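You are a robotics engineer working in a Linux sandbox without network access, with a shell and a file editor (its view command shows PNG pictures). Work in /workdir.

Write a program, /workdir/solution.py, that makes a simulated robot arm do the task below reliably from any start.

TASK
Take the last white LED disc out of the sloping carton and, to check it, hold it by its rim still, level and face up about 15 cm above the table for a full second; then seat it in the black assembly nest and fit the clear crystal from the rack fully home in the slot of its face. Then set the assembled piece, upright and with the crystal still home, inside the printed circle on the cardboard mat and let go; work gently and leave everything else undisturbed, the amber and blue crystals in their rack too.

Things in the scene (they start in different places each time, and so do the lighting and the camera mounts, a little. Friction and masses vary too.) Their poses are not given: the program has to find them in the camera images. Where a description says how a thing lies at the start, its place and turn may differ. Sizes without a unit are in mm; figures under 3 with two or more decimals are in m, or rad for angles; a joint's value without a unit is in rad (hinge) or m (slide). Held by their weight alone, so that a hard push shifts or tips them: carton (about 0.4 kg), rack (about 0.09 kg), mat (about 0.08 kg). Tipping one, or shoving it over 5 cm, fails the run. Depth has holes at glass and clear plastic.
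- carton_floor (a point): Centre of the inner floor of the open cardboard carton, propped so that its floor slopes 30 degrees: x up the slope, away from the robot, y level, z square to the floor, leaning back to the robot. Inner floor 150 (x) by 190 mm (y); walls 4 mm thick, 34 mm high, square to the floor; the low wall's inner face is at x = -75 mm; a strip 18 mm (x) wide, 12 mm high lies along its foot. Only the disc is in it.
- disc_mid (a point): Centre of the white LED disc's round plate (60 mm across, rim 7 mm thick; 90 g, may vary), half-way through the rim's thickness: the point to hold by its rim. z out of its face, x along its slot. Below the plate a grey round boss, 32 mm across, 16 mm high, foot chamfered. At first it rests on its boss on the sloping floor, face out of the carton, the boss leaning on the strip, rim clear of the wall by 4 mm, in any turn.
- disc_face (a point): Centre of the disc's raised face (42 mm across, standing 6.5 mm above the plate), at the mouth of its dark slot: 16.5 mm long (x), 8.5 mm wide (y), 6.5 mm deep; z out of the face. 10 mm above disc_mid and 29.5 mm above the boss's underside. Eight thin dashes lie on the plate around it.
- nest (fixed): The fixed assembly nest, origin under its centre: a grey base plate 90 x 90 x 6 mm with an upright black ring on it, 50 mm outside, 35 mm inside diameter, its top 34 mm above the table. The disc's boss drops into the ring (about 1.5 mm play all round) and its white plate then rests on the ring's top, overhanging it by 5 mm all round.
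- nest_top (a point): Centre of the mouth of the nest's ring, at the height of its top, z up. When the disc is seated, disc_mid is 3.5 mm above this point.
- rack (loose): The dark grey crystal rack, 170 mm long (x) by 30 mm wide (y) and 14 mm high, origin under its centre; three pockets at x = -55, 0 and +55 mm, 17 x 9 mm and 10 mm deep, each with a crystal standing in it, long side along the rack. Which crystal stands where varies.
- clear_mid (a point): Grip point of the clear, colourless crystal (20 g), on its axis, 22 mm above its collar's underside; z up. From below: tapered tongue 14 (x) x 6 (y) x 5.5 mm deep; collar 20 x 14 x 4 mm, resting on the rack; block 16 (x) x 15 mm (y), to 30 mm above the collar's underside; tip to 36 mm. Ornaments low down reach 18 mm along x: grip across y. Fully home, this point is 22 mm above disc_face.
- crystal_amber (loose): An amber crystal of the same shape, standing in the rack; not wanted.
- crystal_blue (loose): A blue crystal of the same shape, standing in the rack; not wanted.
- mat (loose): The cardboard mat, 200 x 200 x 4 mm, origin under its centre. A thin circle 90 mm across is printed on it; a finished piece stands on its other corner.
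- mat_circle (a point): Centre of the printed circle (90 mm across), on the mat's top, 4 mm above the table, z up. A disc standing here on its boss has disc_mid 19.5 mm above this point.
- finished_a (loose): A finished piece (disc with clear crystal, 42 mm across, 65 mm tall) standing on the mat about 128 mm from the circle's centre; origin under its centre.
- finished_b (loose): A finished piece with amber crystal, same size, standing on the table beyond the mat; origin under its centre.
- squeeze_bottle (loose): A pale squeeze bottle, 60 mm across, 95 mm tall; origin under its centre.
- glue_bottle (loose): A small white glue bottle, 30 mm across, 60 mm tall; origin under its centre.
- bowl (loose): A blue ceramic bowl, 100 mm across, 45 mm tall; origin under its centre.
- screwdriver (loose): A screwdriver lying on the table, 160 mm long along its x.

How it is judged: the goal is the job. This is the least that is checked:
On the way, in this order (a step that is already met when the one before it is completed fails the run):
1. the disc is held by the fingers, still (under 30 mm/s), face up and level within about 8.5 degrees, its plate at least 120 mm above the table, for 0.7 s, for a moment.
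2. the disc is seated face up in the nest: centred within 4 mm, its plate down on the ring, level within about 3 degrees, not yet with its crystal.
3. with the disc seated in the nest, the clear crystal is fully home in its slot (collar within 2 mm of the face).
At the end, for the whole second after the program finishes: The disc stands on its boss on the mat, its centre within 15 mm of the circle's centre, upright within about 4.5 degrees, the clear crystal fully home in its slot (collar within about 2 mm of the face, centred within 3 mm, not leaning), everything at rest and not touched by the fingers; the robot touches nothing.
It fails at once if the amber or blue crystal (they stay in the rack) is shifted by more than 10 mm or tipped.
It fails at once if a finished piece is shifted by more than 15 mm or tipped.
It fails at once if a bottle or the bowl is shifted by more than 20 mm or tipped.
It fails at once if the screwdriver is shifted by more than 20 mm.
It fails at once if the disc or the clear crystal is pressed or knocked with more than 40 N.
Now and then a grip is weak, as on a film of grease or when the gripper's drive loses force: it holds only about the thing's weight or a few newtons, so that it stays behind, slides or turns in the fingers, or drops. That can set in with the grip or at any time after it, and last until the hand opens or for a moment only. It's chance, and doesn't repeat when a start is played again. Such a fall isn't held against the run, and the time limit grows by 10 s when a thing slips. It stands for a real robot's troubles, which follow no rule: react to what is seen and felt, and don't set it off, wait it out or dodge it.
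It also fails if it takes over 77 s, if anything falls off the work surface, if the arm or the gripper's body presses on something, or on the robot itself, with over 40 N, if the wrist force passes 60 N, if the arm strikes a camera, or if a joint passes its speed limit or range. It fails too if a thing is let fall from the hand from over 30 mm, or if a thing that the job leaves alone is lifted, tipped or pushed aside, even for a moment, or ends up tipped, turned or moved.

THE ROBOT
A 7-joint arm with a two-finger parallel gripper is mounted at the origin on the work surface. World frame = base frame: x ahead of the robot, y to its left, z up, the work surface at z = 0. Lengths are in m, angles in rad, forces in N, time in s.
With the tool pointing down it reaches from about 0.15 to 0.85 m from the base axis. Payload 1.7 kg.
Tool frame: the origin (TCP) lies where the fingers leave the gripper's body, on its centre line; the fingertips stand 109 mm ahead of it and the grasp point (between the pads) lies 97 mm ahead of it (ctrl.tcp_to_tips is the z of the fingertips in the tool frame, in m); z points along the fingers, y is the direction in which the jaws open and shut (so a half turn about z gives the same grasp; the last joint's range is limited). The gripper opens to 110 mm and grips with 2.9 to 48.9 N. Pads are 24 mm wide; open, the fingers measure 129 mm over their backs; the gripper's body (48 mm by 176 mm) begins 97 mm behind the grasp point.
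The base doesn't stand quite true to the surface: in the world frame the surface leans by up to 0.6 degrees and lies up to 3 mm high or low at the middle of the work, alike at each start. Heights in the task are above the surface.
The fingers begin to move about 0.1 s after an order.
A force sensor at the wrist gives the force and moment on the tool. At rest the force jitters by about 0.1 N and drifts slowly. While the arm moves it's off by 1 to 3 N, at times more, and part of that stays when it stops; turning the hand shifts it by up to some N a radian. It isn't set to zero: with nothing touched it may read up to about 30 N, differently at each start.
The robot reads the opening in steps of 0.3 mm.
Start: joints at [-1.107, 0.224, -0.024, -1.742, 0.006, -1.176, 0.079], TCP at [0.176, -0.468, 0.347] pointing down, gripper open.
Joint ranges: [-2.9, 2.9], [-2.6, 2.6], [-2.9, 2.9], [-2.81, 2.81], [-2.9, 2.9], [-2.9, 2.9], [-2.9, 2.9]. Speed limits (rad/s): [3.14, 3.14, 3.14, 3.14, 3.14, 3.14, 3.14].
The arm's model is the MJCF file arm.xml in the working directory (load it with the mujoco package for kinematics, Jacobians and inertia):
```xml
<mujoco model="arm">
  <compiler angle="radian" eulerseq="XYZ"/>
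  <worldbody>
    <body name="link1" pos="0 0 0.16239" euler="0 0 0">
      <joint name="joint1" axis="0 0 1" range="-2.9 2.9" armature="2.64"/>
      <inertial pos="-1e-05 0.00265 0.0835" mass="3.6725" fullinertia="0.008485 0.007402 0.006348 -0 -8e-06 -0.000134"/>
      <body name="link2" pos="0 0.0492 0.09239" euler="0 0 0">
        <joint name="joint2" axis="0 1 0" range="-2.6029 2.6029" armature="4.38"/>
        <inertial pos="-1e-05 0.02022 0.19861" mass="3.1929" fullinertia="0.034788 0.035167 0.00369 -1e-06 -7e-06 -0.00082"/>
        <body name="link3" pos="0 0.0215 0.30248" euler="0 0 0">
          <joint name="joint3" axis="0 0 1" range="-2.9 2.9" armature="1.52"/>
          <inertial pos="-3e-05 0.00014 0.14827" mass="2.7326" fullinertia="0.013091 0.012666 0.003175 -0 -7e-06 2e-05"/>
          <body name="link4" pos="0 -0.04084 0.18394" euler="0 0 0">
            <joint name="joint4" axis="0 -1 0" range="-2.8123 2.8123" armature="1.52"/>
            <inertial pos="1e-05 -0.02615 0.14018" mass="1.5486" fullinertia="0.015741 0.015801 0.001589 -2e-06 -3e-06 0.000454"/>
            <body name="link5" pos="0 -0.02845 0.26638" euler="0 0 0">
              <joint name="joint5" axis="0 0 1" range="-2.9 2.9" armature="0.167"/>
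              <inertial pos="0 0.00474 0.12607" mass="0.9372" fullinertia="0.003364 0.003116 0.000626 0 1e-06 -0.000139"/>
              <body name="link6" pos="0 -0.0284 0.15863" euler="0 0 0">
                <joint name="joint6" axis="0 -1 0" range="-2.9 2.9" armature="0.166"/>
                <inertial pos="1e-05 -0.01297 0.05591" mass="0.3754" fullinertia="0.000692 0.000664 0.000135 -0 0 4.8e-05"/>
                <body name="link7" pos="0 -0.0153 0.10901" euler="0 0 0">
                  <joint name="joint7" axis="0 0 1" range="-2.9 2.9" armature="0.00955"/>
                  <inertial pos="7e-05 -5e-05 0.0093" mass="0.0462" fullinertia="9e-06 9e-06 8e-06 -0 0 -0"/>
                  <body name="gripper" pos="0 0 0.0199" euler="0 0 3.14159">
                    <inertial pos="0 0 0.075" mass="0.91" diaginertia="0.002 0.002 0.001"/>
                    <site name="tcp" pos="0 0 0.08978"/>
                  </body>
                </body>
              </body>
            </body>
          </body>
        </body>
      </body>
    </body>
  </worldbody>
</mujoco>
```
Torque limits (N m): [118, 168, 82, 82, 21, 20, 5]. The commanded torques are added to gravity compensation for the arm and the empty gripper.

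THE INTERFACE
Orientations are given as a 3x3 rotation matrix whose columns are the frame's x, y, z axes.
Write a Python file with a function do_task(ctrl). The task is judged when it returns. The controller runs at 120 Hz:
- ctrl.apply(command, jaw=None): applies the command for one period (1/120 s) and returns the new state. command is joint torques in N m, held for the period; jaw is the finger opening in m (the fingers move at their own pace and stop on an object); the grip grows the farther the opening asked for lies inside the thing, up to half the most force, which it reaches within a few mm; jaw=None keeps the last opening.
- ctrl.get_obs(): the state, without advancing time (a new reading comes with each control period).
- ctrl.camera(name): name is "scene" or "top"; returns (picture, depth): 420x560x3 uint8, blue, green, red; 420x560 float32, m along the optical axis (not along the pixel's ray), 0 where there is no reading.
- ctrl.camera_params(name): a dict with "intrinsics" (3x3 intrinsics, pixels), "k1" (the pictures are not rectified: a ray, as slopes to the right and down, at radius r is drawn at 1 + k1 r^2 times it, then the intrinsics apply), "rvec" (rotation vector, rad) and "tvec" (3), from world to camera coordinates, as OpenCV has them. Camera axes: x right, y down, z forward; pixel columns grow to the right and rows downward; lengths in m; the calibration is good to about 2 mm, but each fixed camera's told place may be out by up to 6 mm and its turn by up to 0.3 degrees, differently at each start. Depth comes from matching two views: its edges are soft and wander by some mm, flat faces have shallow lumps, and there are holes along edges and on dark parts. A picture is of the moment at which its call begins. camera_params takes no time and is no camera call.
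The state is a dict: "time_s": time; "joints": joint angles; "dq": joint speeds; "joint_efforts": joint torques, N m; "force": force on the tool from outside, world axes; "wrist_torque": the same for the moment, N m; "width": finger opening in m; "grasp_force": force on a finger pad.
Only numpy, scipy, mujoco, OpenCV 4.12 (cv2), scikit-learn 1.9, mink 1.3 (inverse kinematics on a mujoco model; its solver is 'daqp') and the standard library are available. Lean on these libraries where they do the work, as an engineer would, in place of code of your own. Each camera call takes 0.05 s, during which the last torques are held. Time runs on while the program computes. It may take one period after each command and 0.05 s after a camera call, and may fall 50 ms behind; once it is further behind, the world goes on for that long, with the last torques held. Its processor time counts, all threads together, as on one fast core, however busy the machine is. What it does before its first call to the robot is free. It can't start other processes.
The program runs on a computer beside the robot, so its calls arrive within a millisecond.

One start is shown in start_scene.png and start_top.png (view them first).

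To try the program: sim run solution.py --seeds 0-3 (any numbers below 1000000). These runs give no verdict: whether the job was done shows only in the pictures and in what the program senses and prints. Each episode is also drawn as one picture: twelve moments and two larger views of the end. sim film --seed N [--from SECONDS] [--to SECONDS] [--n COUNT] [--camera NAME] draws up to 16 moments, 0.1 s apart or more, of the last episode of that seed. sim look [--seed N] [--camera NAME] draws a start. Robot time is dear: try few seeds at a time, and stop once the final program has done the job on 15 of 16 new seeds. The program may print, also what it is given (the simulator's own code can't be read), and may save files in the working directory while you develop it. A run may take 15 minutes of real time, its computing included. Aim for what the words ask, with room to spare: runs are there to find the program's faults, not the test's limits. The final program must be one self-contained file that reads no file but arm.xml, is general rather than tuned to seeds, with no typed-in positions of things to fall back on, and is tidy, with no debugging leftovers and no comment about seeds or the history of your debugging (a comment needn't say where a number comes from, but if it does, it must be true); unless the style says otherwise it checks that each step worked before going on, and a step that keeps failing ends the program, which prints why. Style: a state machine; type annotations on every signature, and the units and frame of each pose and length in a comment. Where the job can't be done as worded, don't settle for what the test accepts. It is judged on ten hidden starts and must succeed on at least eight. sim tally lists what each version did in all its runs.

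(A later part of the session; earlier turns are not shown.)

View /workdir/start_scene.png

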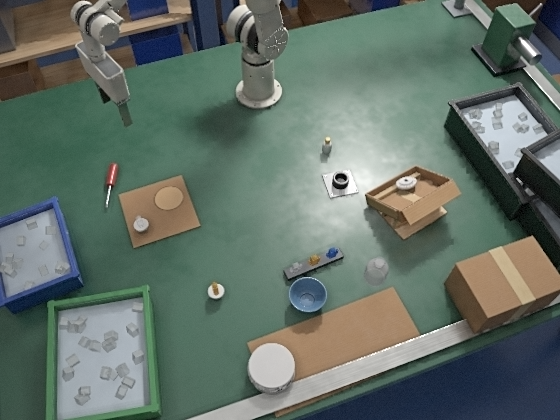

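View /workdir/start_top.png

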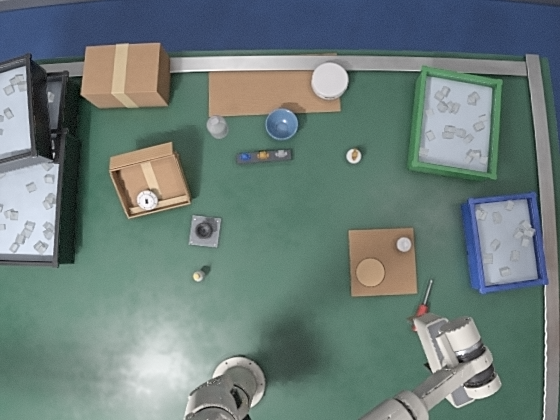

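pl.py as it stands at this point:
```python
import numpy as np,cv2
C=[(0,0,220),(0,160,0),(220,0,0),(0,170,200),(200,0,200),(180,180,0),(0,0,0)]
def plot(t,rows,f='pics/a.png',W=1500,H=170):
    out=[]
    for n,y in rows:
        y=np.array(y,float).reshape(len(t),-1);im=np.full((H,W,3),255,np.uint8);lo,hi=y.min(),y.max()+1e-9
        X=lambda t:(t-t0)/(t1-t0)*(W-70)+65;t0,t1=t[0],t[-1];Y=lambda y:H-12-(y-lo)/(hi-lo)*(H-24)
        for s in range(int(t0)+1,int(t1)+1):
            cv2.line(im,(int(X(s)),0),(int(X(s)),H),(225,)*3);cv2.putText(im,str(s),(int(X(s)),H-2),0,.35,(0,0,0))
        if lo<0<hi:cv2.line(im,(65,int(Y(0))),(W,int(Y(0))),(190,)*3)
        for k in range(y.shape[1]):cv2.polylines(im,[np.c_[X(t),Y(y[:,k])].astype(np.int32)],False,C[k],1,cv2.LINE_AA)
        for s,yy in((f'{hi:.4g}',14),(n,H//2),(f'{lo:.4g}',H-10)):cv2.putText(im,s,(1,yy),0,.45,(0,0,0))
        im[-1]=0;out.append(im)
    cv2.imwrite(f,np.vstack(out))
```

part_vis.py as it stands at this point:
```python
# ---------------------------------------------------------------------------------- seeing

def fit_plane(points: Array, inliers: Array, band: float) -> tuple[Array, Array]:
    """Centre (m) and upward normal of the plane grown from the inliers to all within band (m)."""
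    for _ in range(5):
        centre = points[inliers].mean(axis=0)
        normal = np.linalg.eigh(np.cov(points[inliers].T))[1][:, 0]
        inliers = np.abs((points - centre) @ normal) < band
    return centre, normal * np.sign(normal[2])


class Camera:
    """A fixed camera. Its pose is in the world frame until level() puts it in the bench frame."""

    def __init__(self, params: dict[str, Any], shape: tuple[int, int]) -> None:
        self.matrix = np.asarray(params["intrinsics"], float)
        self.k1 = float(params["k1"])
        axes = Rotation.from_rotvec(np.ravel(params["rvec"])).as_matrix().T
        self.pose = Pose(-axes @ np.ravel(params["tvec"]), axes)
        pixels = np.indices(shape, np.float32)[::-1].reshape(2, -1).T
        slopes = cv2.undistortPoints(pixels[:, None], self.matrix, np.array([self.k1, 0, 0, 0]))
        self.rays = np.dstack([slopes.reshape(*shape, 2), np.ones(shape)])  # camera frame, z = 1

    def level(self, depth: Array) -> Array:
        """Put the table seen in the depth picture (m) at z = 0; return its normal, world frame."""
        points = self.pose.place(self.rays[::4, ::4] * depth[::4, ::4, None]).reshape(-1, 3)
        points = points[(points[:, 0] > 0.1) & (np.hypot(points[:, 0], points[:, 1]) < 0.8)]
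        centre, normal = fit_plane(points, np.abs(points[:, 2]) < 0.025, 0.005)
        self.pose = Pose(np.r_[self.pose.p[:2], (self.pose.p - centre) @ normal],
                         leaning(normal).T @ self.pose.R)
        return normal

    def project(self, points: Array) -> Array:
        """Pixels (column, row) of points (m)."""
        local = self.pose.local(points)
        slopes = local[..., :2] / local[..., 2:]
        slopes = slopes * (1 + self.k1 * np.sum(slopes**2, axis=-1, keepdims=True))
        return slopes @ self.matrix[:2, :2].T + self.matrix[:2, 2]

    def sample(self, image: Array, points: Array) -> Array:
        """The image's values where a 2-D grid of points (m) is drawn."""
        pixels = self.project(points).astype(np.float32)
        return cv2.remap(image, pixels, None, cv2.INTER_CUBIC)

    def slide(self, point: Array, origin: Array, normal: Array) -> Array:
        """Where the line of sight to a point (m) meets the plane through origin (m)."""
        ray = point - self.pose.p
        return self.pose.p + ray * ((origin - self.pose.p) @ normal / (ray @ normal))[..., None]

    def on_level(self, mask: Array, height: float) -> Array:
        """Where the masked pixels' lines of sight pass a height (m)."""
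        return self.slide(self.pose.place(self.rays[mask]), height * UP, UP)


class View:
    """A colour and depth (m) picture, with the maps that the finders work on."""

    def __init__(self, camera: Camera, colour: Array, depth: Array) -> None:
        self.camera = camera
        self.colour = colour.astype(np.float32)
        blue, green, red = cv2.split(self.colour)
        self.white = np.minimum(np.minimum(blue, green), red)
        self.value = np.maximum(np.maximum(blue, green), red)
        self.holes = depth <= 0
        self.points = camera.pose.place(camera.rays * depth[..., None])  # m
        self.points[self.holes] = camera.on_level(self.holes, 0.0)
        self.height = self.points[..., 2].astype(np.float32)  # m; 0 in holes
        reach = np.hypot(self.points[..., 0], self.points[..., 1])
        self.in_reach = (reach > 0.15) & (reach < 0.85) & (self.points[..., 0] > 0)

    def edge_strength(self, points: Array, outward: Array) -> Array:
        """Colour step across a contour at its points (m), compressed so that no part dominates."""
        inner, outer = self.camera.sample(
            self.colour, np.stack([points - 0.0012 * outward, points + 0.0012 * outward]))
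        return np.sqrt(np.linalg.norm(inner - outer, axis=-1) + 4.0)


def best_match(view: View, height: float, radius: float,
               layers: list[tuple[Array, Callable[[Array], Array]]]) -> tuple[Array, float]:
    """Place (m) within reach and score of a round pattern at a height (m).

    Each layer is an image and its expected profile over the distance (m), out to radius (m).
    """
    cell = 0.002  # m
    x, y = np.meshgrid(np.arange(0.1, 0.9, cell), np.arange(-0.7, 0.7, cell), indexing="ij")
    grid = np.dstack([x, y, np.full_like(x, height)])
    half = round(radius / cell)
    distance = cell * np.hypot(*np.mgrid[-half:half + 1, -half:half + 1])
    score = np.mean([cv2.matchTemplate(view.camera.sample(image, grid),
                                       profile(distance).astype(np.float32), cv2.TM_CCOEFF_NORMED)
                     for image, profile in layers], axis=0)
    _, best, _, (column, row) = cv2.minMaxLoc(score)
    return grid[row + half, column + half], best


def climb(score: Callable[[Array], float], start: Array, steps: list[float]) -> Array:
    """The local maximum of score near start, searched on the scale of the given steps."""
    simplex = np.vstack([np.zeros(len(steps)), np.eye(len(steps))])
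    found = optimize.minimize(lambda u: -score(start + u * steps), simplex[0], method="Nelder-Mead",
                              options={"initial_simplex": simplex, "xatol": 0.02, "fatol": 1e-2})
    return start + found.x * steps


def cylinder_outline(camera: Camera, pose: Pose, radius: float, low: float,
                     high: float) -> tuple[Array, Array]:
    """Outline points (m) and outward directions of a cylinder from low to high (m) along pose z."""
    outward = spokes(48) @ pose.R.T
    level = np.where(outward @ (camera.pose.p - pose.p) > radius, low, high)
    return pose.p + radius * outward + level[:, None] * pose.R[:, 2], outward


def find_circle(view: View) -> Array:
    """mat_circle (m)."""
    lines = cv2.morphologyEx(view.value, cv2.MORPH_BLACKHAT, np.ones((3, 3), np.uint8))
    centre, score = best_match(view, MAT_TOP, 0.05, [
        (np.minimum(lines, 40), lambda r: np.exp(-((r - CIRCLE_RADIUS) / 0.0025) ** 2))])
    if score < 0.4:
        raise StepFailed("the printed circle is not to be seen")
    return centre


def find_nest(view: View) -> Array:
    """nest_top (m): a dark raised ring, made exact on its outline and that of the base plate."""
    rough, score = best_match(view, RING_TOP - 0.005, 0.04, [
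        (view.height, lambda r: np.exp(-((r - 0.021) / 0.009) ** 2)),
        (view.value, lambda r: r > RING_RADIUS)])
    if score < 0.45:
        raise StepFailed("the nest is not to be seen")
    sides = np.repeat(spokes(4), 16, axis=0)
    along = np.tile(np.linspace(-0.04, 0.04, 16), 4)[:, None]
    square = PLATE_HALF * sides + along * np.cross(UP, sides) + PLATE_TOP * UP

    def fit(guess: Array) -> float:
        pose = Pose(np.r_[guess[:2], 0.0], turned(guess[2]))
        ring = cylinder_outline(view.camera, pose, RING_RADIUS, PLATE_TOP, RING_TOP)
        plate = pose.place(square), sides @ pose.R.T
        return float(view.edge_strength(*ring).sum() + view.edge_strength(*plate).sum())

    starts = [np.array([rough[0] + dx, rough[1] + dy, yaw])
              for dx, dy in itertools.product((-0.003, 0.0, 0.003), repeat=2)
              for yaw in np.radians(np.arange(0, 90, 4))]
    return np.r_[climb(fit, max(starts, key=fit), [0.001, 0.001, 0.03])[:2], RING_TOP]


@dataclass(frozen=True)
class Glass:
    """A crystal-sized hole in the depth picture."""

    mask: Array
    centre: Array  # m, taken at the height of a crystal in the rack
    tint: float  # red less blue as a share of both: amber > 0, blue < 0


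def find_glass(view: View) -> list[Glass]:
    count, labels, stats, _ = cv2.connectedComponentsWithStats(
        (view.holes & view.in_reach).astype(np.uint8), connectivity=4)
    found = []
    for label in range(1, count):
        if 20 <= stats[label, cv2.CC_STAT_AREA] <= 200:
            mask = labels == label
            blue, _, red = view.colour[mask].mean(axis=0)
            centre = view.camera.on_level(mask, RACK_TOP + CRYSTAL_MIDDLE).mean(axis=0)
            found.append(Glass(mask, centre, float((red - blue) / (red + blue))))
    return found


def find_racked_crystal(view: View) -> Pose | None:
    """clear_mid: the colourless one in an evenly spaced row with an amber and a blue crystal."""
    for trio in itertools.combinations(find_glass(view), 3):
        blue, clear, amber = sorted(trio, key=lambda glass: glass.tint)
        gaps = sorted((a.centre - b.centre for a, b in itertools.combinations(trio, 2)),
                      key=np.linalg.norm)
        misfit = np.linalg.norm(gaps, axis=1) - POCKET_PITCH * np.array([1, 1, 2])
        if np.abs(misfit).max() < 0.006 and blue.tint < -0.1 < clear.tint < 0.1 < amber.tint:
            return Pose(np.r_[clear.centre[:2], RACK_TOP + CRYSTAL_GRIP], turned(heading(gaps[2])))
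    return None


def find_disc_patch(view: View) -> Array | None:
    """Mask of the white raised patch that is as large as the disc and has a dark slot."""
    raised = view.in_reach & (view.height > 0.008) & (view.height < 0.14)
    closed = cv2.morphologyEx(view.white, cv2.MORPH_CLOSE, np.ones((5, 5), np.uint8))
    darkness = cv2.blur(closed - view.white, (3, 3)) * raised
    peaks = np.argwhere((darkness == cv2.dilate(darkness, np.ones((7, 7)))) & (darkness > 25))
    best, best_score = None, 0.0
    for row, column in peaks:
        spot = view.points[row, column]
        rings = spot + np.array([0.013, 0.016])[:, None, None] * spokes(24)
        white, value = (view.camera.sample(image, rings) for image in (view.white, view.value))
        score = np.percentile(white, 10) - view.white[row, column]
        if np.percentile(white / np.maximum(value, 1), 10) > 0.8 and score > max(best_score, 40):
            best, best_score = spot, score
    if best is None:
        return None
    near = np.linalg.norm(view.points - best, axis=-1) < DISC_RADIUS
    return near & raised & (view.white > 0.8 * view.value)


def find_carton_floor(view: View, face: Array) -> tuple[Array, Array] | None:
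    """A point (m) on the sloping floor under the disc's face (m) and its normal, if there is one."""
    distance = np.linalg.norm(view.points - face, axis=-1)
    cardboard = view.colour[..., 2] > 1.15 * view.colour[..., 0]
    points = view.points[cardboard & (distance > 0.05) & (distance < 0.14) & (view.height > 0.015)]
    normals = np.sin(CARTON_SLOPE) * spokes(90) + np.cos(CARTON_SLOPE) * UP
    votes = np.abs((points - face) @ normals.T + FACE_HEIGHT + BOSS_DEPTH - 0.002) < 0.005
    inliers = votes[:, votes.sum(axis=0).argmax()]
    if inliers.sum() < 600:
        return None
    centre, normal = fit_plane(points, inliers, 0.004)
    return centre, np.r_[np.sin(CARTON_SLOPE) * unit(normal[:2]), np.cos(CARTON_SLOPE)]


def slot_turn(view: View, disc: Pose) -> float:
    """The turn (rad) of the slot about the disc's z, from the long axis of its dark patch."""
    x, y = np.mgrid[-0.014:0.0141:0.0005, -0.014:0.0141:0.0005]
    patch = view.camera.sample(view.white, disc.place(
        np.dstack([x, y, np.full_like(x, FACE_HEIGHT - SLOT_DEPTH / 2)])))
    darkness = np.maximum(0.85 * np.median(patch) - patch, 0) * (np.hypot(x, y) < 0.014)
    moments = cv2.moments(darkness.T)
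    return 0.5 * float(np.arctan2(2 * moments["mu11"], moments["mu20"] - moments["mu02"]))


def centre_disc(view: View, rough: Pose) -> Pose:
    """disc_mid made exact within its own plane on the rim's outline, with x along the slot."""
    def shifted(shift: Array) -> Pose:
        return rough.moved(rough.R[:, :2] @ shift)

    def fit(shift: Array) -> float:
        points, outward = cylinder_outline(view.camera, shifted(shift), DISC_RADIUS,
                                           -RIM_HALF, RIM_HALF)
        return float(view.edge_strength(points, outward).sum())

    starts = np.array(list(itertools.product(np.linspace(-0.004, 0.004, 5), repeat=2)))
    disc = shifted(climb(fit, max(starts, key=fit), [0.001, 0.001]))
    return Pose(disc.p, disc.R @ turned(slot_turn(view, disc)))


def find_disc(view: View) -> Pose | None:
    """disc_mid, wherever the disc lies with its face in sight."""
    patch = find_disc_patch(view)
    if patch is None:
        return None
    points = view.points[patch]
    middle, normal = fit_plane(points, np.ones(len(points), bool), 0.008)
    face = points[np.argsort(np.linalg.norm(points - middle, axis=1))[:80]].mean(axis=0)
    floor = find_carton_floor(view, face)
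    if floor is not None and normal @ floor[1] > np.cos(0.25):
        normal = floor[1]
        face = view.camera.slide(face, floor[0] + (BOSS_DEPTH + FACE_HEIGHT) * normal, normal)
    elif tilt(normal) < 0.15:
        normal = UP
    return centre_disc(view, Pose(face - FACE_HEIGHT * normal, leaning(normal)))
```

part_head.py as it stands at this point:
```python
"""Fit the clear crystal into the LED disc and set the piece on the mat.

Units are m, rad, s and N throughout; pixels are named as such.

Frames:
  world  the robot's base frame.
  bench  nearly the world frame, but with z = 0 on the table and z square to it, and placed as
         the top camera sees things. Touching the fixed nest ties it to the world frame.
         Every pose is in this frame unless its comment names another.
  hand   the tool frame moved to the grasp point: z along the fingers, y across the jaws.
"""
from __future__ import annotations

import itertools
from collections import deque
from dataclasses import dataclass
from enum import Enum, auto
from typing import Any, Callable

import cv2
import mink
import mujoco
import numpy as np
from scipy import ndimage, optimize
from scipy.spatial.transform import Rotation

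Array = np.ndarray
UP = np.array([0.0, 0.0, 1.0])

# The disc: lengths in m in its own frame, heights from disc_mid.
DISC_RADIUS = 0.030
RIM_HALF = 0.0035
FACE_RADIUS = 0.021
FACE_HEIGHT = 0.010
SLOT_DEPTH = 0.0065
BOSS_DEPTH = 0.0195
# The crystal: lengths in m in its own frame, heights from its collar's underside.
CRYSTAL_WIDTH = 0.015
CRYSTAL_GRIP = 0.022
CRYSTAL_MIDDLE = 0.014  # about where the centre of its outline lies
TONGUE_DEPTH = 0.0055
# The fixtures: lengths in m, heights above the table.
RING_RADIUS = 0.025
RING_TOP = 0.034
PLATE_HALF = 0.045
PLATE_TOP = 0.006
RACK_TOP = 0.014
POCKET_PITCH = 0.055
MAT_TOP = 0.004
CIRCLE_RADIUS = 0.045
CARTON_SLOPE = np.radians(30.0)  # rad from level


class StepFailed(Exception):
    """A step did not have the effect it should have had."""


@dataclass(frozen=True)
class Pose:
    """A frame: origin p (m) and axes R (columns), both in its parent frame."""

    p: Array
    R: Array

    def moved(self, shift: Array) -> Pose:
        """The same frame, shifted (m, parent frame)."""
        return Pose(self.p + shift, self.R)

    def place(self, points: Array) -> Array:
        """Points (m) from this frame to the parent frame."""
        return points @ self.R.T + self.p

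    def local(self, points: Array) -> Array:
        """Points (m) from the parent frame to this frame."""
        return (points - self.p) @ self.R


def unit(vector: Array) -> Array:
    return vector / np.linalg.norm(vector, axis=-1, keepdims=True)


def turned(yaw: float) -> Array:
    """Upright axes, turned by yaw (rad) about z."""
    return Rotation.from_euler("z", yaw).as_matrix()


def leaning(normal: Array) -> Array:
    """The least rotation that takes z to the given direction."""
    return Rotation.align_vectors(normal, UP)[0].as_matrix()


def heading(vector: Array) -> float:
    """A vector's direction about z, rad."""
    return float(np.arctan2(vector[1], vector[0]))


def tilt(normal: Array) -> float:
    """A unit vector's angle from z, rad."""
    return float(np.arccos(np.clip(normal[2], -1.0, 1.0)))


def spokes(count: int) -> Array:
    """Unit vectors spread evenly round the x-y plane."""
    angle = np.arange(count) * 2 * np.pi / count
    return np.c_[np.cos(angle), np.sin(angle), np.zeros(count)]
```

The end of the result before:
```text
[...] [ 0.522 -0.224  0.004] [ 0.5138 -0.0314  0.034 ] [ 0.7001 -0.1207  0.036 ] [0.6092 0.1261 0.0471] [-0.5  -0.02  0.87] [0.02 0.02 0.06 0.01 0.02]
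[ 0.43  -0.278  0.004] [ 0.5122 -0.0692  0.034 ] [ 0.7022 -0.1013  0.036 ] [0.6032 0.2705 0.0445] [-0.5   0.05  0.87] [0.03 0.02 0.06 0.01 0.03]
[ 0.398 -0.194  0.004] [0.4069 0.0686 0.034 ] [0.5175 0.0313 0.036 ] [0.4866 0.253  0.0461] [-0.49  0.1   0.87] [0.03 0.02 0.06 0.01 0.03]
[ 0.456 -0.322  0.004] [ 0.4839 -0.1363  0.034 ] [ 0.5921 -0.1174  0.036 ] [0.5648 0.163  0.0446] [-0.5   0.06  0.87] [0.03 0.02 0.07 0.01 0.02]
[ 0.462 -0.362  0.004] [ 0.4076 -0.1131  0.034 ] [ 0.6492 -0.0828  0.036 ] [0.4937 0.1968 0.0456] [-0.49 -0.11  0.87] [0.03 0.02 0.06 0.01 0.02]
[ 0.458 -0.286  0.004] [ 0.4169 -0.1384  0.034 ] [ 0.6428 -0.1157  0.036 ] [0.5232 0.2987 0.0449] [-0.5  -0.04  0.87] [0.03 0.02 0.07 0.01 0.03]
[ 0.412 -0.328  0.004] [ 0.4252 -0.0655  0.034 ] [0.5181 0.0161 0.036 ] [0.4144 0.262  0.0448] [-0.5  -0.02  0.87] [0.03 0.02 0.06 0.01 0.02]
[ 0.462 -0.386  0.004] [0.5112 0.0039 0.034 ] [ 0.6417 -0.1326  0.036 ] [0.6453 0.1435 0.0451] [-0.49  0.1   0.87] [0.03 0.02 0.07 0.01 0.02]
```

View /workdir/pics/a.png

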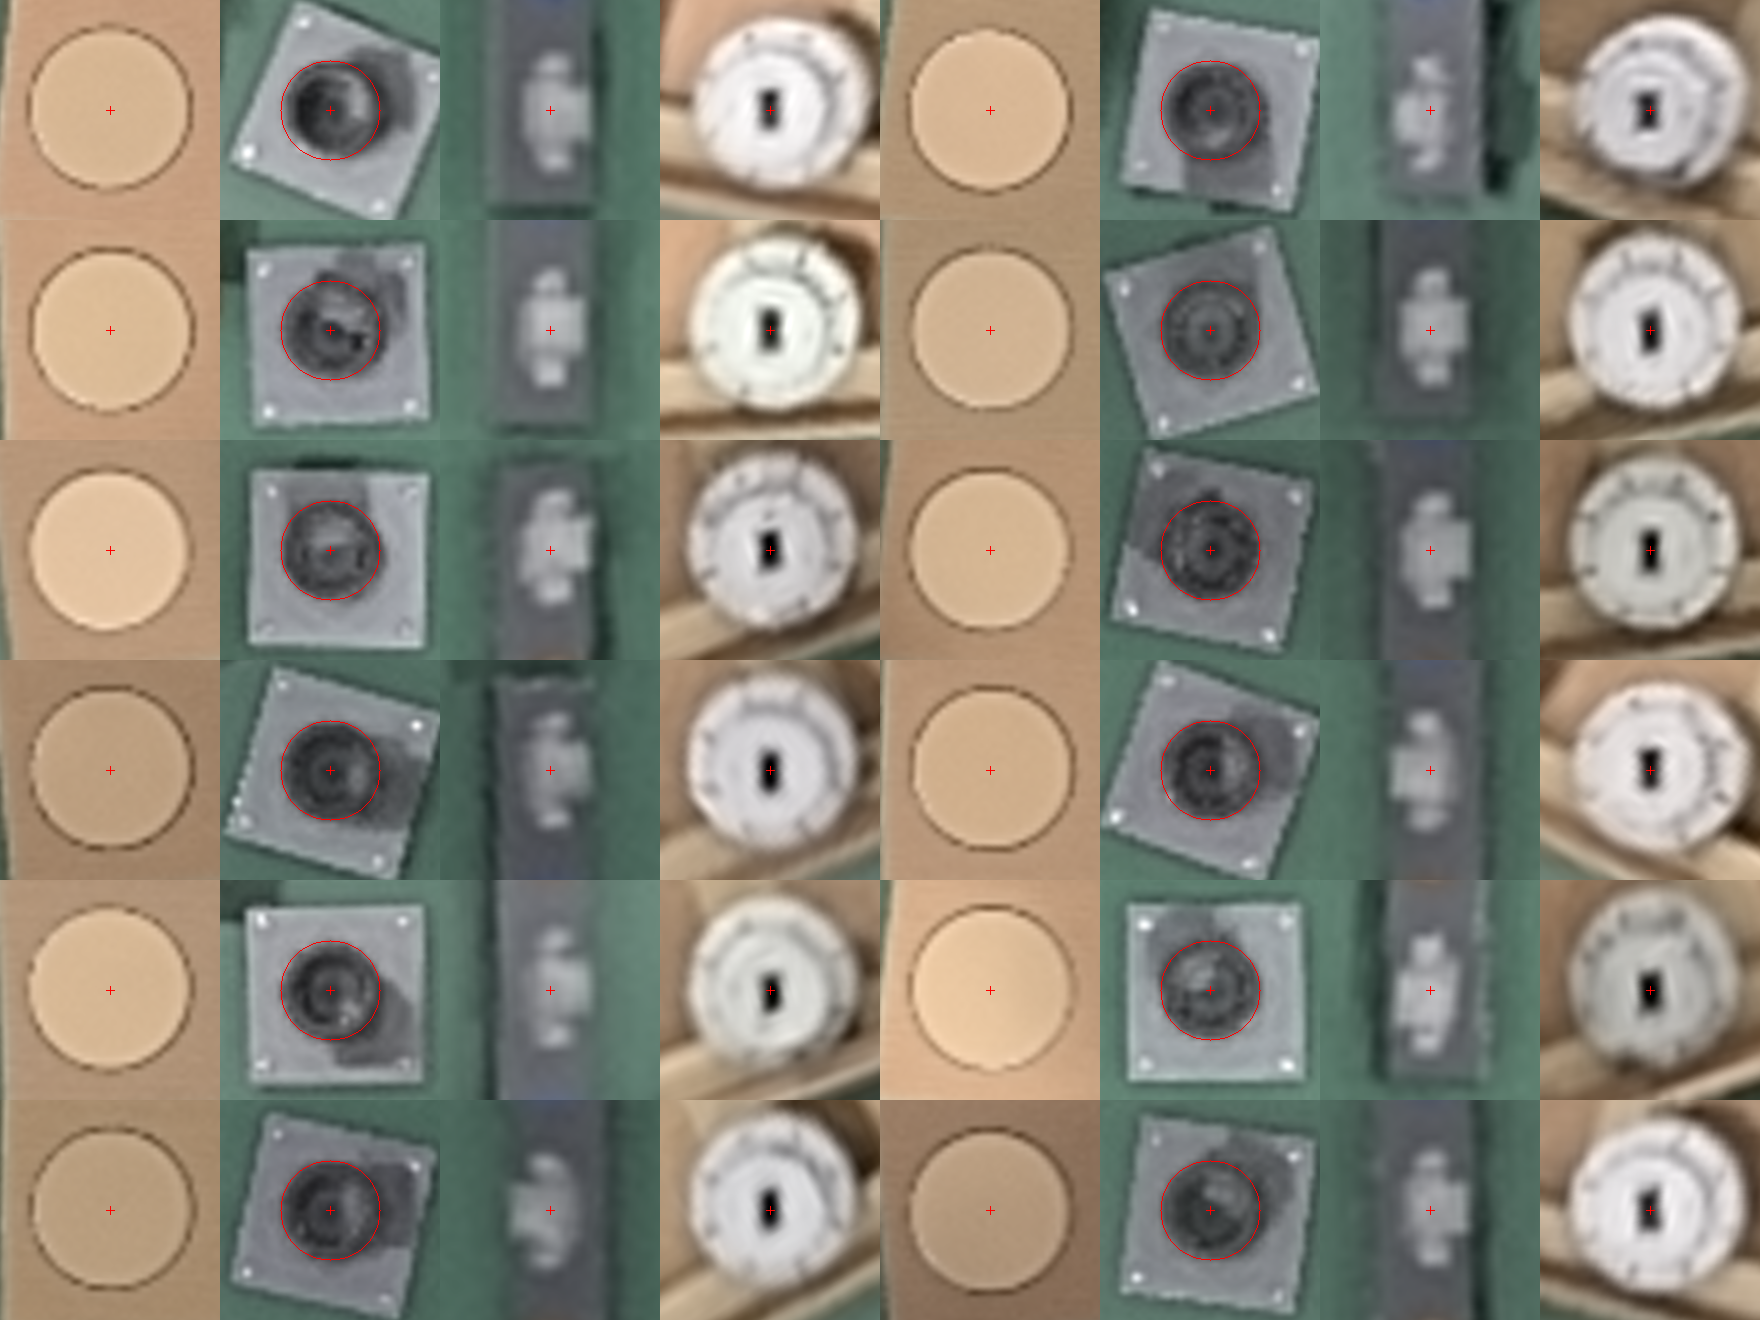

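```bash
cd /workdir; python - <<'E'
s=open('part_vis.py').read()
s=s.replace('''            return Pose(np.r_[clear.centre[:2], RACK_TOP + CRYSTAL_GRIP], turned(heading(gaps[2])))
    return None
''','''            rough = Pose(np.r_[clear.centre[:2], RACK_TOP], turned(heading(gaps[2])))
            # Along the rack, its pale patch on the dark rack is a finer mark than the hole.
            x, y = np.mgrid[-0.024:0.0241:0.0005, -0.003:0.0031:0.001]
            profile = view.camera.sample(view.white, rough.place(
                np.dstack([x, y, np.full_like(x, ORNAMENT_HEIGHT)]))).mean(axis=1)
            pale = np.clip((profile - profile.min()) / np.ptp(profile), 0.25, 0.65) - 0.25
            along = np.average(x[:, 0], weights=pale)
            return Pose(rough.place(np.array([np.clip(along, -0.002, 0.002), 0.0, CRYSTAL_GRIP])),
                        rough.R)
    return None
''')
s+='''def crystal_stands_in(view: View, disc: Pose) -> bool:
    """Whether a clear crystal is seen upright on the face of the disc (disc_mid)."""
    middle = disc.place((FACE_HEIGHT + CRYSTAL_MIDDLE) * UP)
    return any(abs(glass.tint) < 0.1
               and np.linalg.norm(view.camera.slide(glass.centre, middle, UP) - middle) < 0.004
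               for glass in find_glass(view))


'''
open('part_vis.py','w').write(s)
s=open('part_head.py').read()
s=s.replace("TONGUE_DEPTH =","ORNAMENT_HEIGHT = 0.009  # about where it is longest\nTONGUE_DEPTH =")
s=s.replace('''from level

''','''from level
# The hand: lengths in m in the hand frame.
TCP_TO_GRASP = 0.097
TIP_REACH = 0.0117
FINGER_THICKNESS = 0.0095
PAD_HALF = 0.012
BODY_HALF = np.array([0.024, 0.088, 0.045])

''',1)
open('part_head.py','w').write(s)
E
cat > part_arm.py <<'E'
# ---------------------------------------------------------------------------------- moving

PERIOD = 1 / 120  # s
SERVO_RATE = 30.0  # rad/s, natural frequency of the joint servo
DRY_FRICTION = np.array([1.3, 1.9, 1.1, 1.0, 0.28, 0.26, 0.06])  # N m, fed forward
VISCOUS_FRICTION = np.array([1.5, 0.5, 0.3, 0.4, 0.05, 0.05, 0.13])  # N m s/rad, fed forward
TORQUE_LIMIT = np.array([118.0, 168.0, 82.0, 82.0, 21.0, 20.0, 5.0])  # N m
GRIP_FORCE = 16.0  # N on each pad
BUMP_FORCE = 14.0  # N at the wrist that stops a free move


class GripLost(StepFailed):
    """The thing is no longer between the fingers."""


def ease(share: float) -> float:
    """Minimum-jerk progress for a share of the time."""
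    s = min(max(share, 0.0), 1.0)
    return s**3 * (10 - 15 * s + 6 * s**2)


def hand_axes(yaw: float, normal: Array = UP) -> Array:
    """Hand axes that point against the normal, x at yaw (rad) or, if handier, opposite to it."""
    yaw = (yaw + np.pi / 2) % np.pi - np.pi / 2
    return leaning(normal) @ turned(yaw) @ np.diag([1.0, -1.0, -1.0])


class Arm:
    """Torque control of the hand's pose, with moves that yield to the wrist force."""

    def __init__(self, ctrl: Any) -> None:
        self.model = mujoco.MjModel.from_xml_path("arm.xml")
        self.data = mujoco.MjData(self.model)
        self.plan = mink.Configuration(self.model)
        self.reach_task = mink.FrameTask("tcp", "site", position_cost=1.0, orientation_cost=0.3)
        self.elbow_task = mink.PostureTask(self.model, cost=0.002 * np.eye(7)[2], gain=0.02)
        self.ctrl = ctrl
        self.obs = ctrl.get_obs()
        self.plan.update(self.obs["joints"])
        self.elbow_task.set_target(self.obs["joints"])
        self.bench = Pose(np.zeros(3), np.eye(3))  # the bench frame in the world frame
        self.target = self.pose()  # where the hand is asked to be
        self.plan_speed = np.zeros(7)  # rad/s
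        self.integral = np.zeros(7)  # N m
        self.jaw = float(self.obs["width"])  # m, opening asked for
        self.held_width: float | None = None  # m, while a thing is held
        self.forces = deque([self.obs["force"]], maxlen=12)  # N, world frame
        self.force_zero = self.obs["force"]  # N, world frame

    def pose(self) -> Pose:
        """Where the hand is."""
        self.data.qpos[:] = self.obs["joints"]
        mujoco.mj_kinematics(self.model, self.data)
        tcp = Pose(self.data.site("tcp").xpos, self.data.site("tcp").xmat.reshape(3, 3))
        return Pose(self.bench.local(tcp.place(TCP_TO_GRASP * UP)), self.bench.R.T @ tcp.R)

    def set_bench(self, bench: Pose) -> None:
        """Take a better estimate of the bench frame (in the world frame) without moving."""
        self.target = Pose(bench.local(self.bench.place(self.target.p)),
                           bench.R.T @ self.bench.R @ self.target.R)
        self.bench = bench

    def force(self) -> Array:
        """Force (N) on the hand since the last tare."""
        return ((self.forces[-1] + self.forces[-2]) / 2 - self.force_zero) @ self.bench.R

    def inverse_dynamics(self, speed: Array, acceleration: Array) -> Array:
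        """Joint torques (N m) for joint speeds (rad/s) and accelerations (rad/s^2)."""
        self.data.qpos[:] = self.obs["joints"]
        self.data.qvel[:] = speed
        self.data.qacc[:] = acceleration
        mujoco.mj_inverse(self.model, self.data)
        return self.data.qfrc_inverse.copy()

    def tick(self, target: Pose) -> None:
        """Servo the hand to the target for one period."""
        self.target = target
        self.reach_task.set_target(mink.SE3.from_rotation_and_translation(
            mink.SO3.from_matrix(self.bench.R @ target.R),
            self.bench.place(target.place(-TCP_TO_GRASP * UP))))
        error = self.plan.q - self.obs["joints"]
        speed = mink.solve_ik(self.plan, [self.reach_task, self.elbow_task], PERIOD, "daqp",
                              damping=1e-5, limits=self.limits)
        self.plan.integrate_inplace(speed, PERIOD)
        mean_speed = (speed + self.plan_speed) / 2
        acceleration = (np.clip((speed - self.plan_speed) / PERIOD, -20, 20) + SERVO_RATE**2 * error
                        + 1.6 * SERVO_RATE * (mean_speed - self.obs["dq"]))
        self.plan_speed = speed
        self.integral += self.inverse_dynamics(np.zeros(7), 5 * SERVO_RATE**2 * PERIOD * error)
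        torque = (self.inverse_dynamics(mean_speed, acceleration) + self.integral
                  + DRY_FRICTION * np.tanh(mean_speed / 0.01) + VISCOUS_FRICTION * mean_speed)
        self.obs = self.ctrl.apply(np.clip(torque, -TORQUE_LIMIT, TORQUE_LIMIT), self.jaw)
        self.forces.append(self.obs["force"])
        if self.held_width is not None and self.obs["width"] < self.held_width - 0.0025:
            self.held_width = None

    def wait(self, duration: float) -> None:
        """Hold the pose for a duration (s)."""
        for _ in range(round(duration / PERIOD)):
            self.tick(self.target)

    def rest(self) -> None:
        """Leave the arm to gravity compensation and friction, so that it stays put unattended."""
        self.wait(0.05)
        self.integral[:] = 0.0
        self.obs = self.ctrl.apply(self.integral, self.jaw)

    def tare(self) -> None:
        self.wait(0.15)
        self.force_zero = np.mean(self.forces, axis=0)

    def move(self, *waypoints: Pose, pace: float = 1.0) -> None:
        """Pass through hand poses with rounded corners; stop if the hand bumps into something."""
        start, legs, begin, end = self.target, [], 0.0, 0.0
        for before, after in zip((start, *waypoints), waypoints):
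            shift = after.p - before.p
            turn = Rotation.from_matrix(after.R @ before.R.T).as_rotvec()
            length, angle = np.linalg.norm(shift), np.linalg.norm(turn)
            duration = max(0.15, 2.0 * length**0.5, 3.2 * length, 0.8 * angle**0.5,
                           0.85 * angle) / pace
            begin = end - 0.4 * min(duration, end - begin)
            end = begin + duration
            legs.append((begin, duration, shift, turn))
        self.force_zero = np.mean(self.forces, axis=0)
        for now in np.arange(PERIOD, end + PERIOD, PERIOD):
            p, R = start.p, start.R
            for begin, duration, shift, turn in legs:
                share = ease((now - begin) / duration)
                p, R = p + share * shift, Rotation.from_rotvec(share * turn).as_matrix() @ R
            self.tick(Pose(p, R))
            if np.linalg.norm(self.force()) > BUMP_FORCE:
                self.target = self.pose()
                self.wait(0.2)
                raise StepFailed("the hand bumped into something")

    def grip(self, width: float, force: float = GRIP_FORCE) -> None:
        """Close on a thing of a width (m) with a force (N), giving way sideways to centre on it."""
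        self.tare()
        across, speed, firm = self.target.R[:, 1], 0.0, 0
        for _ in range(round(2.5 / PERIOD)):
            if self.obs["grasp_force"] < force:
                self.jaw = max(self.jaw - 0.03 * PERIOD, width - 0.008)
            push = self.force() @ across
            speed += 0.3 * (0.006 * (push - np.clip(push, -0.3, 0.3)) - speed)
            self.tick(self.target.moved(across * np.clip(speed, -0.03, 0.03) * PERIOD))
            shut = self.obs["grasp_force"] >= force or self.jaw <= width - 0.008
            firm = firm + 1 if shut and abs(push) < 1.0 else 0
            if firm * PERIOD > 0.15:
                break
        if abs(self.obs["width"] - width) > 0.003:
            raise StepFailed(f"the fingers closed to {self.obs['width']:.4f} m, not {width:.4f} m")
        self.held_width = float(self.obs["width"])

    def release(self, opening: float) -> None:
        """Open the fingers to an opening (m)."""
        self.held_width = None
        self.jaw = opening
        for _ in range(round(1.0 / PERIOD)):
            self.tick(self.target)
            if self.obs["width"] > opening - 0.002:
                return
        raise StepFailed("the fingers do not open")

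    def lower(self, floor: float, force: float, give: float = 0.0) -> bool:
        """Go down until a force (N) bears the hand up (True) or it is at height floor (m).

        Sideways it yields by give (m/s per N), which lets a chamfer lead it.
        """
        velocity, borne, touched = np.zeros(3), 0, False
        for _ in range(round(6.0 / PERIOD)):
            push = self.force()
            touched = push[2] > (0.5 if touched else 1.2)
            wish = give * (push - np.clip(push, -0.6, 0.6))
            wish[2] = 0.002 * (push[2] - force) if touched else -0.014
            velocity += 0.35 * (np.clip(wish, -0.014, 0.014) - velocity)
            self.tick(self.target.moved(velocity * PERIOD))
            borne = borne + 1 if push[2] > 0.7 * force else 0
            if borne * PERIOD > 0.2:
                return True
            if self.target.p[2] < floor:
                break
        return False


E
python - <<'E'
s=open('/workdir/part_arm.py').read()
s=s.replace('''        self.data = mujoco.MjData(self.model)
''','''        self.model.opt.gravity[:] = 0.0  # the robot compensates for it
        self.data = mujoco.MjData(self.model)
        self.limits = [mink.ConfigurationLimit(self.model, min_distance_from_limits=0.05),
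                       mink.VelocityLimit(self.model, {f"joint{n}": 2.7 for n in range(1, 8)})]
''')
open('/workdir/part_arm.py','w').write(s)
E
cat > part_job.py <<'E'
# ---------------------------------------------------------------------------------- the job

CHECK_HEIGHT = 0.150  # m, disc_mid above the table
CHECK_TIME = 1.2  # s
RIM_GRIP = 0.002  # m from disc_mid up to the grasp point
DISC_OPENING = 0.076  # m
CRYSTAL_OPENING = 0.030  # m
PARK_X = 0.28  # m; with the hand this near its base, the arm hides none of the work
MAX_FAILURES = 3  # of any one step


class State(Enum):
    SURVEY = auto()
    GAUGE_NEST = auto()
    PICK_DISC = auto()
    CHECK_DISC = auto()
    SEAT_DISC = auto()
    PICK_CRYSTAL = auto()
    FIT_CRYSTAL = auto()
    PLACE_PIECE = auto()
    INSPECT = auto()
    DONE = auto()


class Job:
    """The state machine: each state is a method that does one step and returns the next state."""

    def __init__(self, ctrl: Any) -> None:
        self.ctrl = ctrl
        self.arm = Arm(ctrl)
        self.cameras: dict[str, Camera] = {}
        self.checked = False
        self.fitted = False

    def shoot(self, name: str, count: int) -> tuple[Array, Array]:
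        """Mean colour and depth (m) pictures of a number of frames."""
        self.arm.rest()
        colours, depths = map(np.array, zip(*(self.ctrl.camera(name) for _ in range(count))))
        return (colours.mean(axis=0, dtype=np.float32),
                depths.sum(axis=0) / np.maximum((depths > 0).sum(axis=0), 1))

    def look(self, name: str) -> View:
        return View(self.cameras[name], *self.shoot(name, 2))

    def note_obstacles(self, view: View) -> None:
        solid = view.points[view.in_reach & (view.height > 0.012) & (view.height < 0.17)]
        glass = [view.camera.on_level(g.mask, RACK_TOP + CRYSTAL_MIDDLE) + 0.022 * UP for g in find_glass(view)]
        self.obstacles = np.vstack([solid[::2], *glass])

    def clearance(self, hand: Pose, opening: float, ignore: float) -> float:
        """Least gap (m), up to 15 mm, from the open (m) hand to things over ignore (m) away."""
        points = hand.local(self.obstacles)
        spread = np.hypot(points[:, 0], points[:, 1])
        points = points[(spread > ignore) & (spread < 0.12)]
        points[:, 1] = np.abs(points[:, 1])
        length = (TCP_TO_GRASP + TIP_REACH) / 2
        boxes = [([0, (opening + FINGER_THICKNESS) / 2, TIP_REACH - length],
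                  [PAD_HALF, FINGER_THICKNESS / 2, length]),
                 ([0, 0, -TCP_TO_GRASP - BODY_HALF[2]], BODY_HALF)]
        return min(np.linalg.norm(np.maximum(np.abs(points - centre) - half, 0), axis=1)
                   .min(initial=0.015) for centre, half in boxes)

    def travel(self, goal: Pose, back_off: float = 0.0, run_in: float = 0.0) -> None:
        """Go over all obstacles to a hand pose, leaving and arriving along the fingers (m)."""
        leave = self.arm.target.moved(-back_off * self.arm.target.R[:, 2])
        arrive = goal.moved(-run_in * goal.R[:, 2])
        way = (arrive.p - leave.p)[:2]
        offsets = self.obstacles[:, :2] - leave.p[:2]
        share = np.clip(offsets @ way / max(way @ way, 1e-9), 0, 1)
        beneath = np.linalg.norm(offsets - share[:, None] * way, axis=1) < 0.06
        height = self.obstacles[beneath, 2].max(initial=0.02) + 0.045
        over = [Pose(np.r_[end.p[:2], max(height, end.p[2])], end.R) for end in (leave, arrive)]
        slanted = [tilt(-end.R[:, 2]) > 0.05 for end in (leave, arrive)]
        self.arm.move(*[leave] * slanted[0], *over, *[arrive] * slanted[1], goal,
                      pace=1.0 if self.arm.held_width is None else 0.85)

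    def require_grip(self, thing: str) -> None:
        if self.arm.held_width is None:
            raise StepFailed(f"the {thing} slipped from the fingers")

    def survey(self) -> State:
        views, normals = {}, []
        for name, count in (("top", 3), ("scene", 1)):
            colour, depth = self.shoot(name, count)
            self.cameras[name] = Camera(self.ctrl.camera_params(name), depth.shape)
            normals.append(self.cameras[name].level(depth))
            views[name] = View(self.cameras[name], colour, depth)
        view = views["top"]
        self.nest, self.circle = find_nest(view), find_circle(view)
        self.disc, self.crystal = find_disc(view), find_racked_crystal(view)
        if self.disc is None or self.crystal is None:
            raise StepFailed("the disc or the clear crystal is not to be seen")
        self.note_obstacles(view)
        lean, foot = leaning(unit(np.mean(normals, axis=0))), np.r_[self.nest[:2], 0.0]
        self.arm.set_bench(Pose(foot - lean @ foot - self.cameras["top"].pose.p[2] * (normals[0] - UP), lean))
        return State.GAUGE_NEST

    def gauge_nest(self) -> State:
        arm = self.arm
        around = self.nest + (TIP_REACH - 0.010) * UP
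        sweeps = [np.radians(first + np.linspace(0, 80, 5)) for first in (-40, -60, -20, -80, 0)]
        sweep = max(sweeps, key=lambda yaws: min(
            self.clearance(Pose(around, hand_axes(yaw)), DISC_OPENING, 0.036) for yaw in yaws))
        arm.jaw = DISC_OPENING
        self.travel(Pose(around, hand_axes(sweep[0])), run_in=0.04)
        rows, readings = [], []
        for yaw in sweep[[0, -1]]:
            arm.move(Pose(arm.target.p, hand_axes(yaw)))
            arm.grip(2 * RING_RADIUS, force=4.0)
            hand = arm.pose()
            rows.append(hand.R[:2, 1])
            readings.append(hand.R[:2, 1] @ hand.p[:2])
            arm.release(DISC_OPENING)
        centre = np.linalg.solve(rows, readings)
        arm.move(Pose(np.r_[centre, RING_TOP + TIP_REACH + 0.007], arm.target.R))
        arm.jaw = 0.032
        arm.wait(0.3)
        arm.tare()
        if not arm.lower(RING_TOP + TIP_REACH - 0.008, 2.5):
            raise StepFailed("the fingertips did not meet the nest's ring")
        felt = np.r_[centre, arm.pose().p[2] - TIP_REACH]
        arm.set_bench(arm.bench.moved(arm.bench.R @ (felt - self.nest)))
        return State.PICK_DISC

    def rim_grasp(self, disc: Pose, yaw: float) -> Pose:
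        normal = disc.R[:, 2]
        return Pose(disc.p + RIM_GRIP * normal, hand_axes(yaw, normal))

    def pick_disc(self) -> State:
        normal = self.disc.R[:, 2]
        wish = heading(-normal) if tilt(normal) > 0.1 else 0.0
        grasps = [self.rim_grasp(self.disc, wish + turn) for turn in sorted(np.radians(np.arange(-75, 90, 15)), key=abs)]
        grasp = max(grasps, key=lambda hand: self.clearance(hand, DISC_OPENING, 0.038)) if tilt(normal) < 0.1 else grasps[0]
        self.arm.jaw = DISC_OPENING
        self.travel(grasp, back_off=0.02, run_in=0.06)
        self.arm.grip(2 * DISC_RADIUS)
        self.slot_in_hand = self.arm.target.R.T @ self.disc.R[:, 0]
        if self.fitted:
            return State.PLACE_PIECE
        return State.SEAT_DISC if self.checked else State.CHECK_DISC

    def check_disc(self) -> State:
        spot = np.r_[self.nest[:2], CHECK_HEIGHT]
        yaw = heading(self.cameras["scene"].pose.p - spot)
        self.travel(Pose(spot + RIM_GRIP * UP, hand_axes(yaw)), back_off=0.05)
        self.require_grip("disc")
        self.look("scene")
        self.arm.wait(CHECK_TIME)
        self.require_grip("disc")
        self.checked = True
        return State.SEAT_DISC

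    def seat_disc(self) -> State:
        arm = self.arm
        seated = self.nest + (RIM_HALF + RIM_GRIP) * UP
        fitting = self.nest + (RIM_HALF + FACE_HEIGHT + CRYSTAL_GRIP) * UP
        now = heading(arm.target.R[:, 0])

        def room(yaw: float) -> float:
            slot = heading(hand_axes(yaw) @ self.slot_in_hand)
            return min(self.clearance(Pose(seated, hand_axes(yaw)), DISC_OPENING, 0.036),
                       self.clearance(Pose(fitting, hand_axes(slot)), CRYSTAL_OPENING, 0.036)) - 0.002 * abs(yaw - now)

        axes = hand_axes(max(np.radians(np.arange(-80, 81, 20)), key=room))
        self.travel(Pose(seated + (BOSS_DEPTH - RIM_HALF + 0.005) * UP, axes))
        self.require_grip("disc")
        arm.tare()
        arm.lower(seated[2] - 0.005, 3.0, give=0.005)
        self.require_grip("disc")
        if arm.pose().p[2] > seated[2] + 0.006:
            raise StepFailed("stuck")
        arm.release(DISC_OPENING)
        self.disc = Pose(self.nest + RIM_HALF * UP, np.eye(3))
        return State.INSPECT

    def inspect(self) -> State:
        arm = self.arm
        self.travel(Pose(np.array([PARK_X, arm.target.p[1], 0.12]), hand_axes(np.clip(heading(arm.target.R[:, 0]), -0.6, 0.6))), back_off=0.07)
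        view = self.look("top")
        self.look("scene")
        self.disc = centre_disc(view, self.disc)
        self.fitted = crystal_stands_in(view, self.disc)
        if self.fitted:
            return State.DONE if np.linalg.norm((self.disc.p - self.circle)[:2]) < 0.01 else State.PICK_DISC
        self.crystal = find_racked_crystal(view)
        if self.crystal is None or find_disc(view) is None or np.linalg.norm(find_disc(view).p - self.nest) > .01:
            print("LOST")
            return State.DONE
        return State.PICK_CRYSTAL

    def pick_crystal(self) -> State:
        self.arm.jaw = CRYSTAL_OPENING
        self.travel(Pose(self.crystal.p, hand_axes(heading(self.crystal.R[:, 0]))), run_in=0.05)
        self.arm.grip(CRYSTAL_WIDTH)
        return State.FIT_CRYSTAL

    def fit_crystal(self) -> State:
        arm = self.arm
        home = Pose(self.disc.p + (FACE_HEIGHT + CRYSTAL_GRIP) * UP, hand_axes(heading(self.disc.R[:, 0])))
        self.travel(home.moved((TONGUE_DEPTH + 0.004) * UP), back_off=0.05, run_in=0.02)
        self.require_grip("crystal")
        arm.tare()
        arm.lower(home.p[2] - 0.004, 3.0, give=0.005)
        self.require_grip("crystal")
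        if arm.pose().p[2] > home.p[2] + 0.002:
            raise StepFailed("stuck")
        arm.release(CRYSTAL_OPENING)
        return State.INSPECT

    def place_piece(self) -> State:
        arm = self.arm
        standing = Pose(self.circle + (BOSS_DEPTH + RIM_GRIP) * UP, arm.target.R)
        self.travel(standing.moved(0.005 * UP), back_off=0.045, run_in=0.02)
        self.require_grip("piece")
        arm.tare()
        arm.lower(standing.p[2] - 0.006, 2.5)
        arm.release(DISC_OPENING)
        self.disc = Pose(self.circle + BOSS_DEPTH * UP, np.eye(3))
        return State.INSPECT

    def run(self) -> None:
        state = State.SURVEY
        while state is not State.DONE:
            try:
                state = getattr(self, state.name.lower())()
            except StepFailed as e:
                print("FAILED", state, e)
                self.inspect()
                return


def do_task(ctrl: Any) -> None:
    cv2.setNumThreads(1)
    Job(ctrl).run()
E
cat > part_dbg.py <<'E'


# ---- development logging
import pickle as _pk, traceback as _tb, functools as _ft
np.set_printoptions(precision=1, suppress=True, linewidth=200)
_real = do_task
def do_task(ctrl):
    L=[];V=[];J=[]
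    def wrap(cls,name,post):
        f=getattr(cls,name)
        @_ft.wraps(f)
        def g(self,*a,**k):
            r='raised'
            try:
                r=f(self,*a,**k);return r
            finally: post(self,r,a,name)
        setattr(cls,name,g)
    T=lambda:f"{ctrl.get_obs()['time_s']:5.1f}"
    wrap(Arm,'tick',lambda s,r,a,n:L.append((s.obs,s.target.p,s.plan.q,s.jaw,s.force_zero,s.held_width)))
    wrap(Arm,'grip',lambda s,r,a,n:print(T(),'   grip',s.pose().p*1e3,'w %.1f jaw %.1f F %.1f'%(s.obs['width']*1e3,s.jaw*1e3,s.obs['grasp_force'])))
    wrap(Arm,'lower',lambda s,r,a,n:print(T(),'   lower',r,s.pose().p*1e3,s.force()))
    wrap(Job,'look',lambda s,r,a,n:V.append((T(),a[0],r.camera.pose.p,r.camera.pose.R,s.arm.pose().p,s.arm.pose().R,len(S)-1)))
    S=[]
    wrap(Job,'shoot',lambda s,r,a,n:S.append((a[0],r[0].astype(np.float16),r[1].astype(np.float32))))
    def st(s,r,a,n):
        x=''
        P=lambda p:None if p is None else f'{p.p*1e3} yaw {np.degrees(heading(p.R[:,0])):.0f} tilt {np.degrees(tilt(p.R[:,2])):.0f}'
        if n=='survey': J.append(s);x=f'id {s.nest[0]*1e4:.0f} nest {s.nest*1e3} circ {s.circle*1e3} '
        if n in('survey','inspect'): x+=f'disc {P(s.disc)} cry {P(s.crystal)}'
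        if n=='gauge_nest': x=f'{(s.arm.bench.place(s.nest)-s.nest)*1e3}'
        print(T(),n,'->',getattr(r,'name',r),x)
    for n in State:
        if hasattr(Job,n.name.lower()): wrap(Job,n.name.lower(),st)
    try: _real(ctrl)
    except Exception: print(_tb.format_exc())
    finally:
        w=[l[0]['time_s'] for l in L if l[5] and l[0]['grasp_force']<8 and abs(l[5]-.05)>.004]
        if w: print('WEAK',len(w),round(w[0],2),round(w[-1],2))
        _pk.dump((L,V,S,{n:ctrl.camera_params(n) for n in('top','scene')}),open(f'data/r{J[0].nest[0]*1e4:.0f}.pkl','wb'))
E
cat > mk.sh <<'E'
cat part_head.py part_vis.py part_arm.py part_job.py > solution.py; cat solution.py part_dbg.py > dev.py
E
cat > p2.py <<'E'
import pickle,sys,numpy as np
from pl import plot
L=pickle.load(open(f'data/r{sys.argv[1]}.pkl','rb'))[0]
if len(sys.argv)>2:L=[l for l in L if float(sys.argv[2])<l[0]['time_s']<float(sys.argv[3])]
G=lambda k:np.array([l[0][k] for l in L]);H=lambda i:np.array([l[i] for l in L])
e=(np.roll(H(2),0,0)-G('joints'))*1e3
plot(G('time_s'),[('z',H(1)[:,2]),('xy',H(1)[:,:2]-H(1)[0,:2]),('e',e),('dq',G('dq')),('F',G('force')-H(4)),('w',np.c_[G('width'),H(3)]),('gf',G('grasp_force'))],W=1800)
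E
sh mk.sh; sim run dev.py --seeds 0
```

```text
seed 0: ran (17.61 s, 0.33 s of it while the program computed)
  peaks (forces smoothed over 0.04 s; joint_speed as a share of its limit): {'wrist_N': 7.43, 'joint_speed': 0.62}
  printed:
      0.5 survey -> GAUGE_NEST id 4629 nest [462.9 109.5  34. ] circ [ 442. -244.    4.] disc [483.5 329.   45.1] yaw 11 tilt 30 cry [ 649.5 -176.3   36. ] yaw 90 tilt 0
      4.6    grip [460.  106.2  35.6] w 48.6 jaw 44.5 F 24.5
      7.6    grip [457.9 108.5  35.6] w 49.8 jaw 45.7 F 24.4
     14.6    lower False [457.6 108.2  50.1] [-0.4  0.   0.8]
     14.6 gauge_nest -> raised [ 0.7 11.   0.1]
    FAILED State.GAUGE_NEST the fingertips did not meet the nest's ring
    LOST
     16.2 inspect -> DONE disc [483.6 328.9  45.2] yaw 11 tilt 30 cry [ 649.5 -176.3   36. ] yaw 90 tilt 0
seed 0 drawn, picture: /workdir/pics/film_14_0.png
1 run
```

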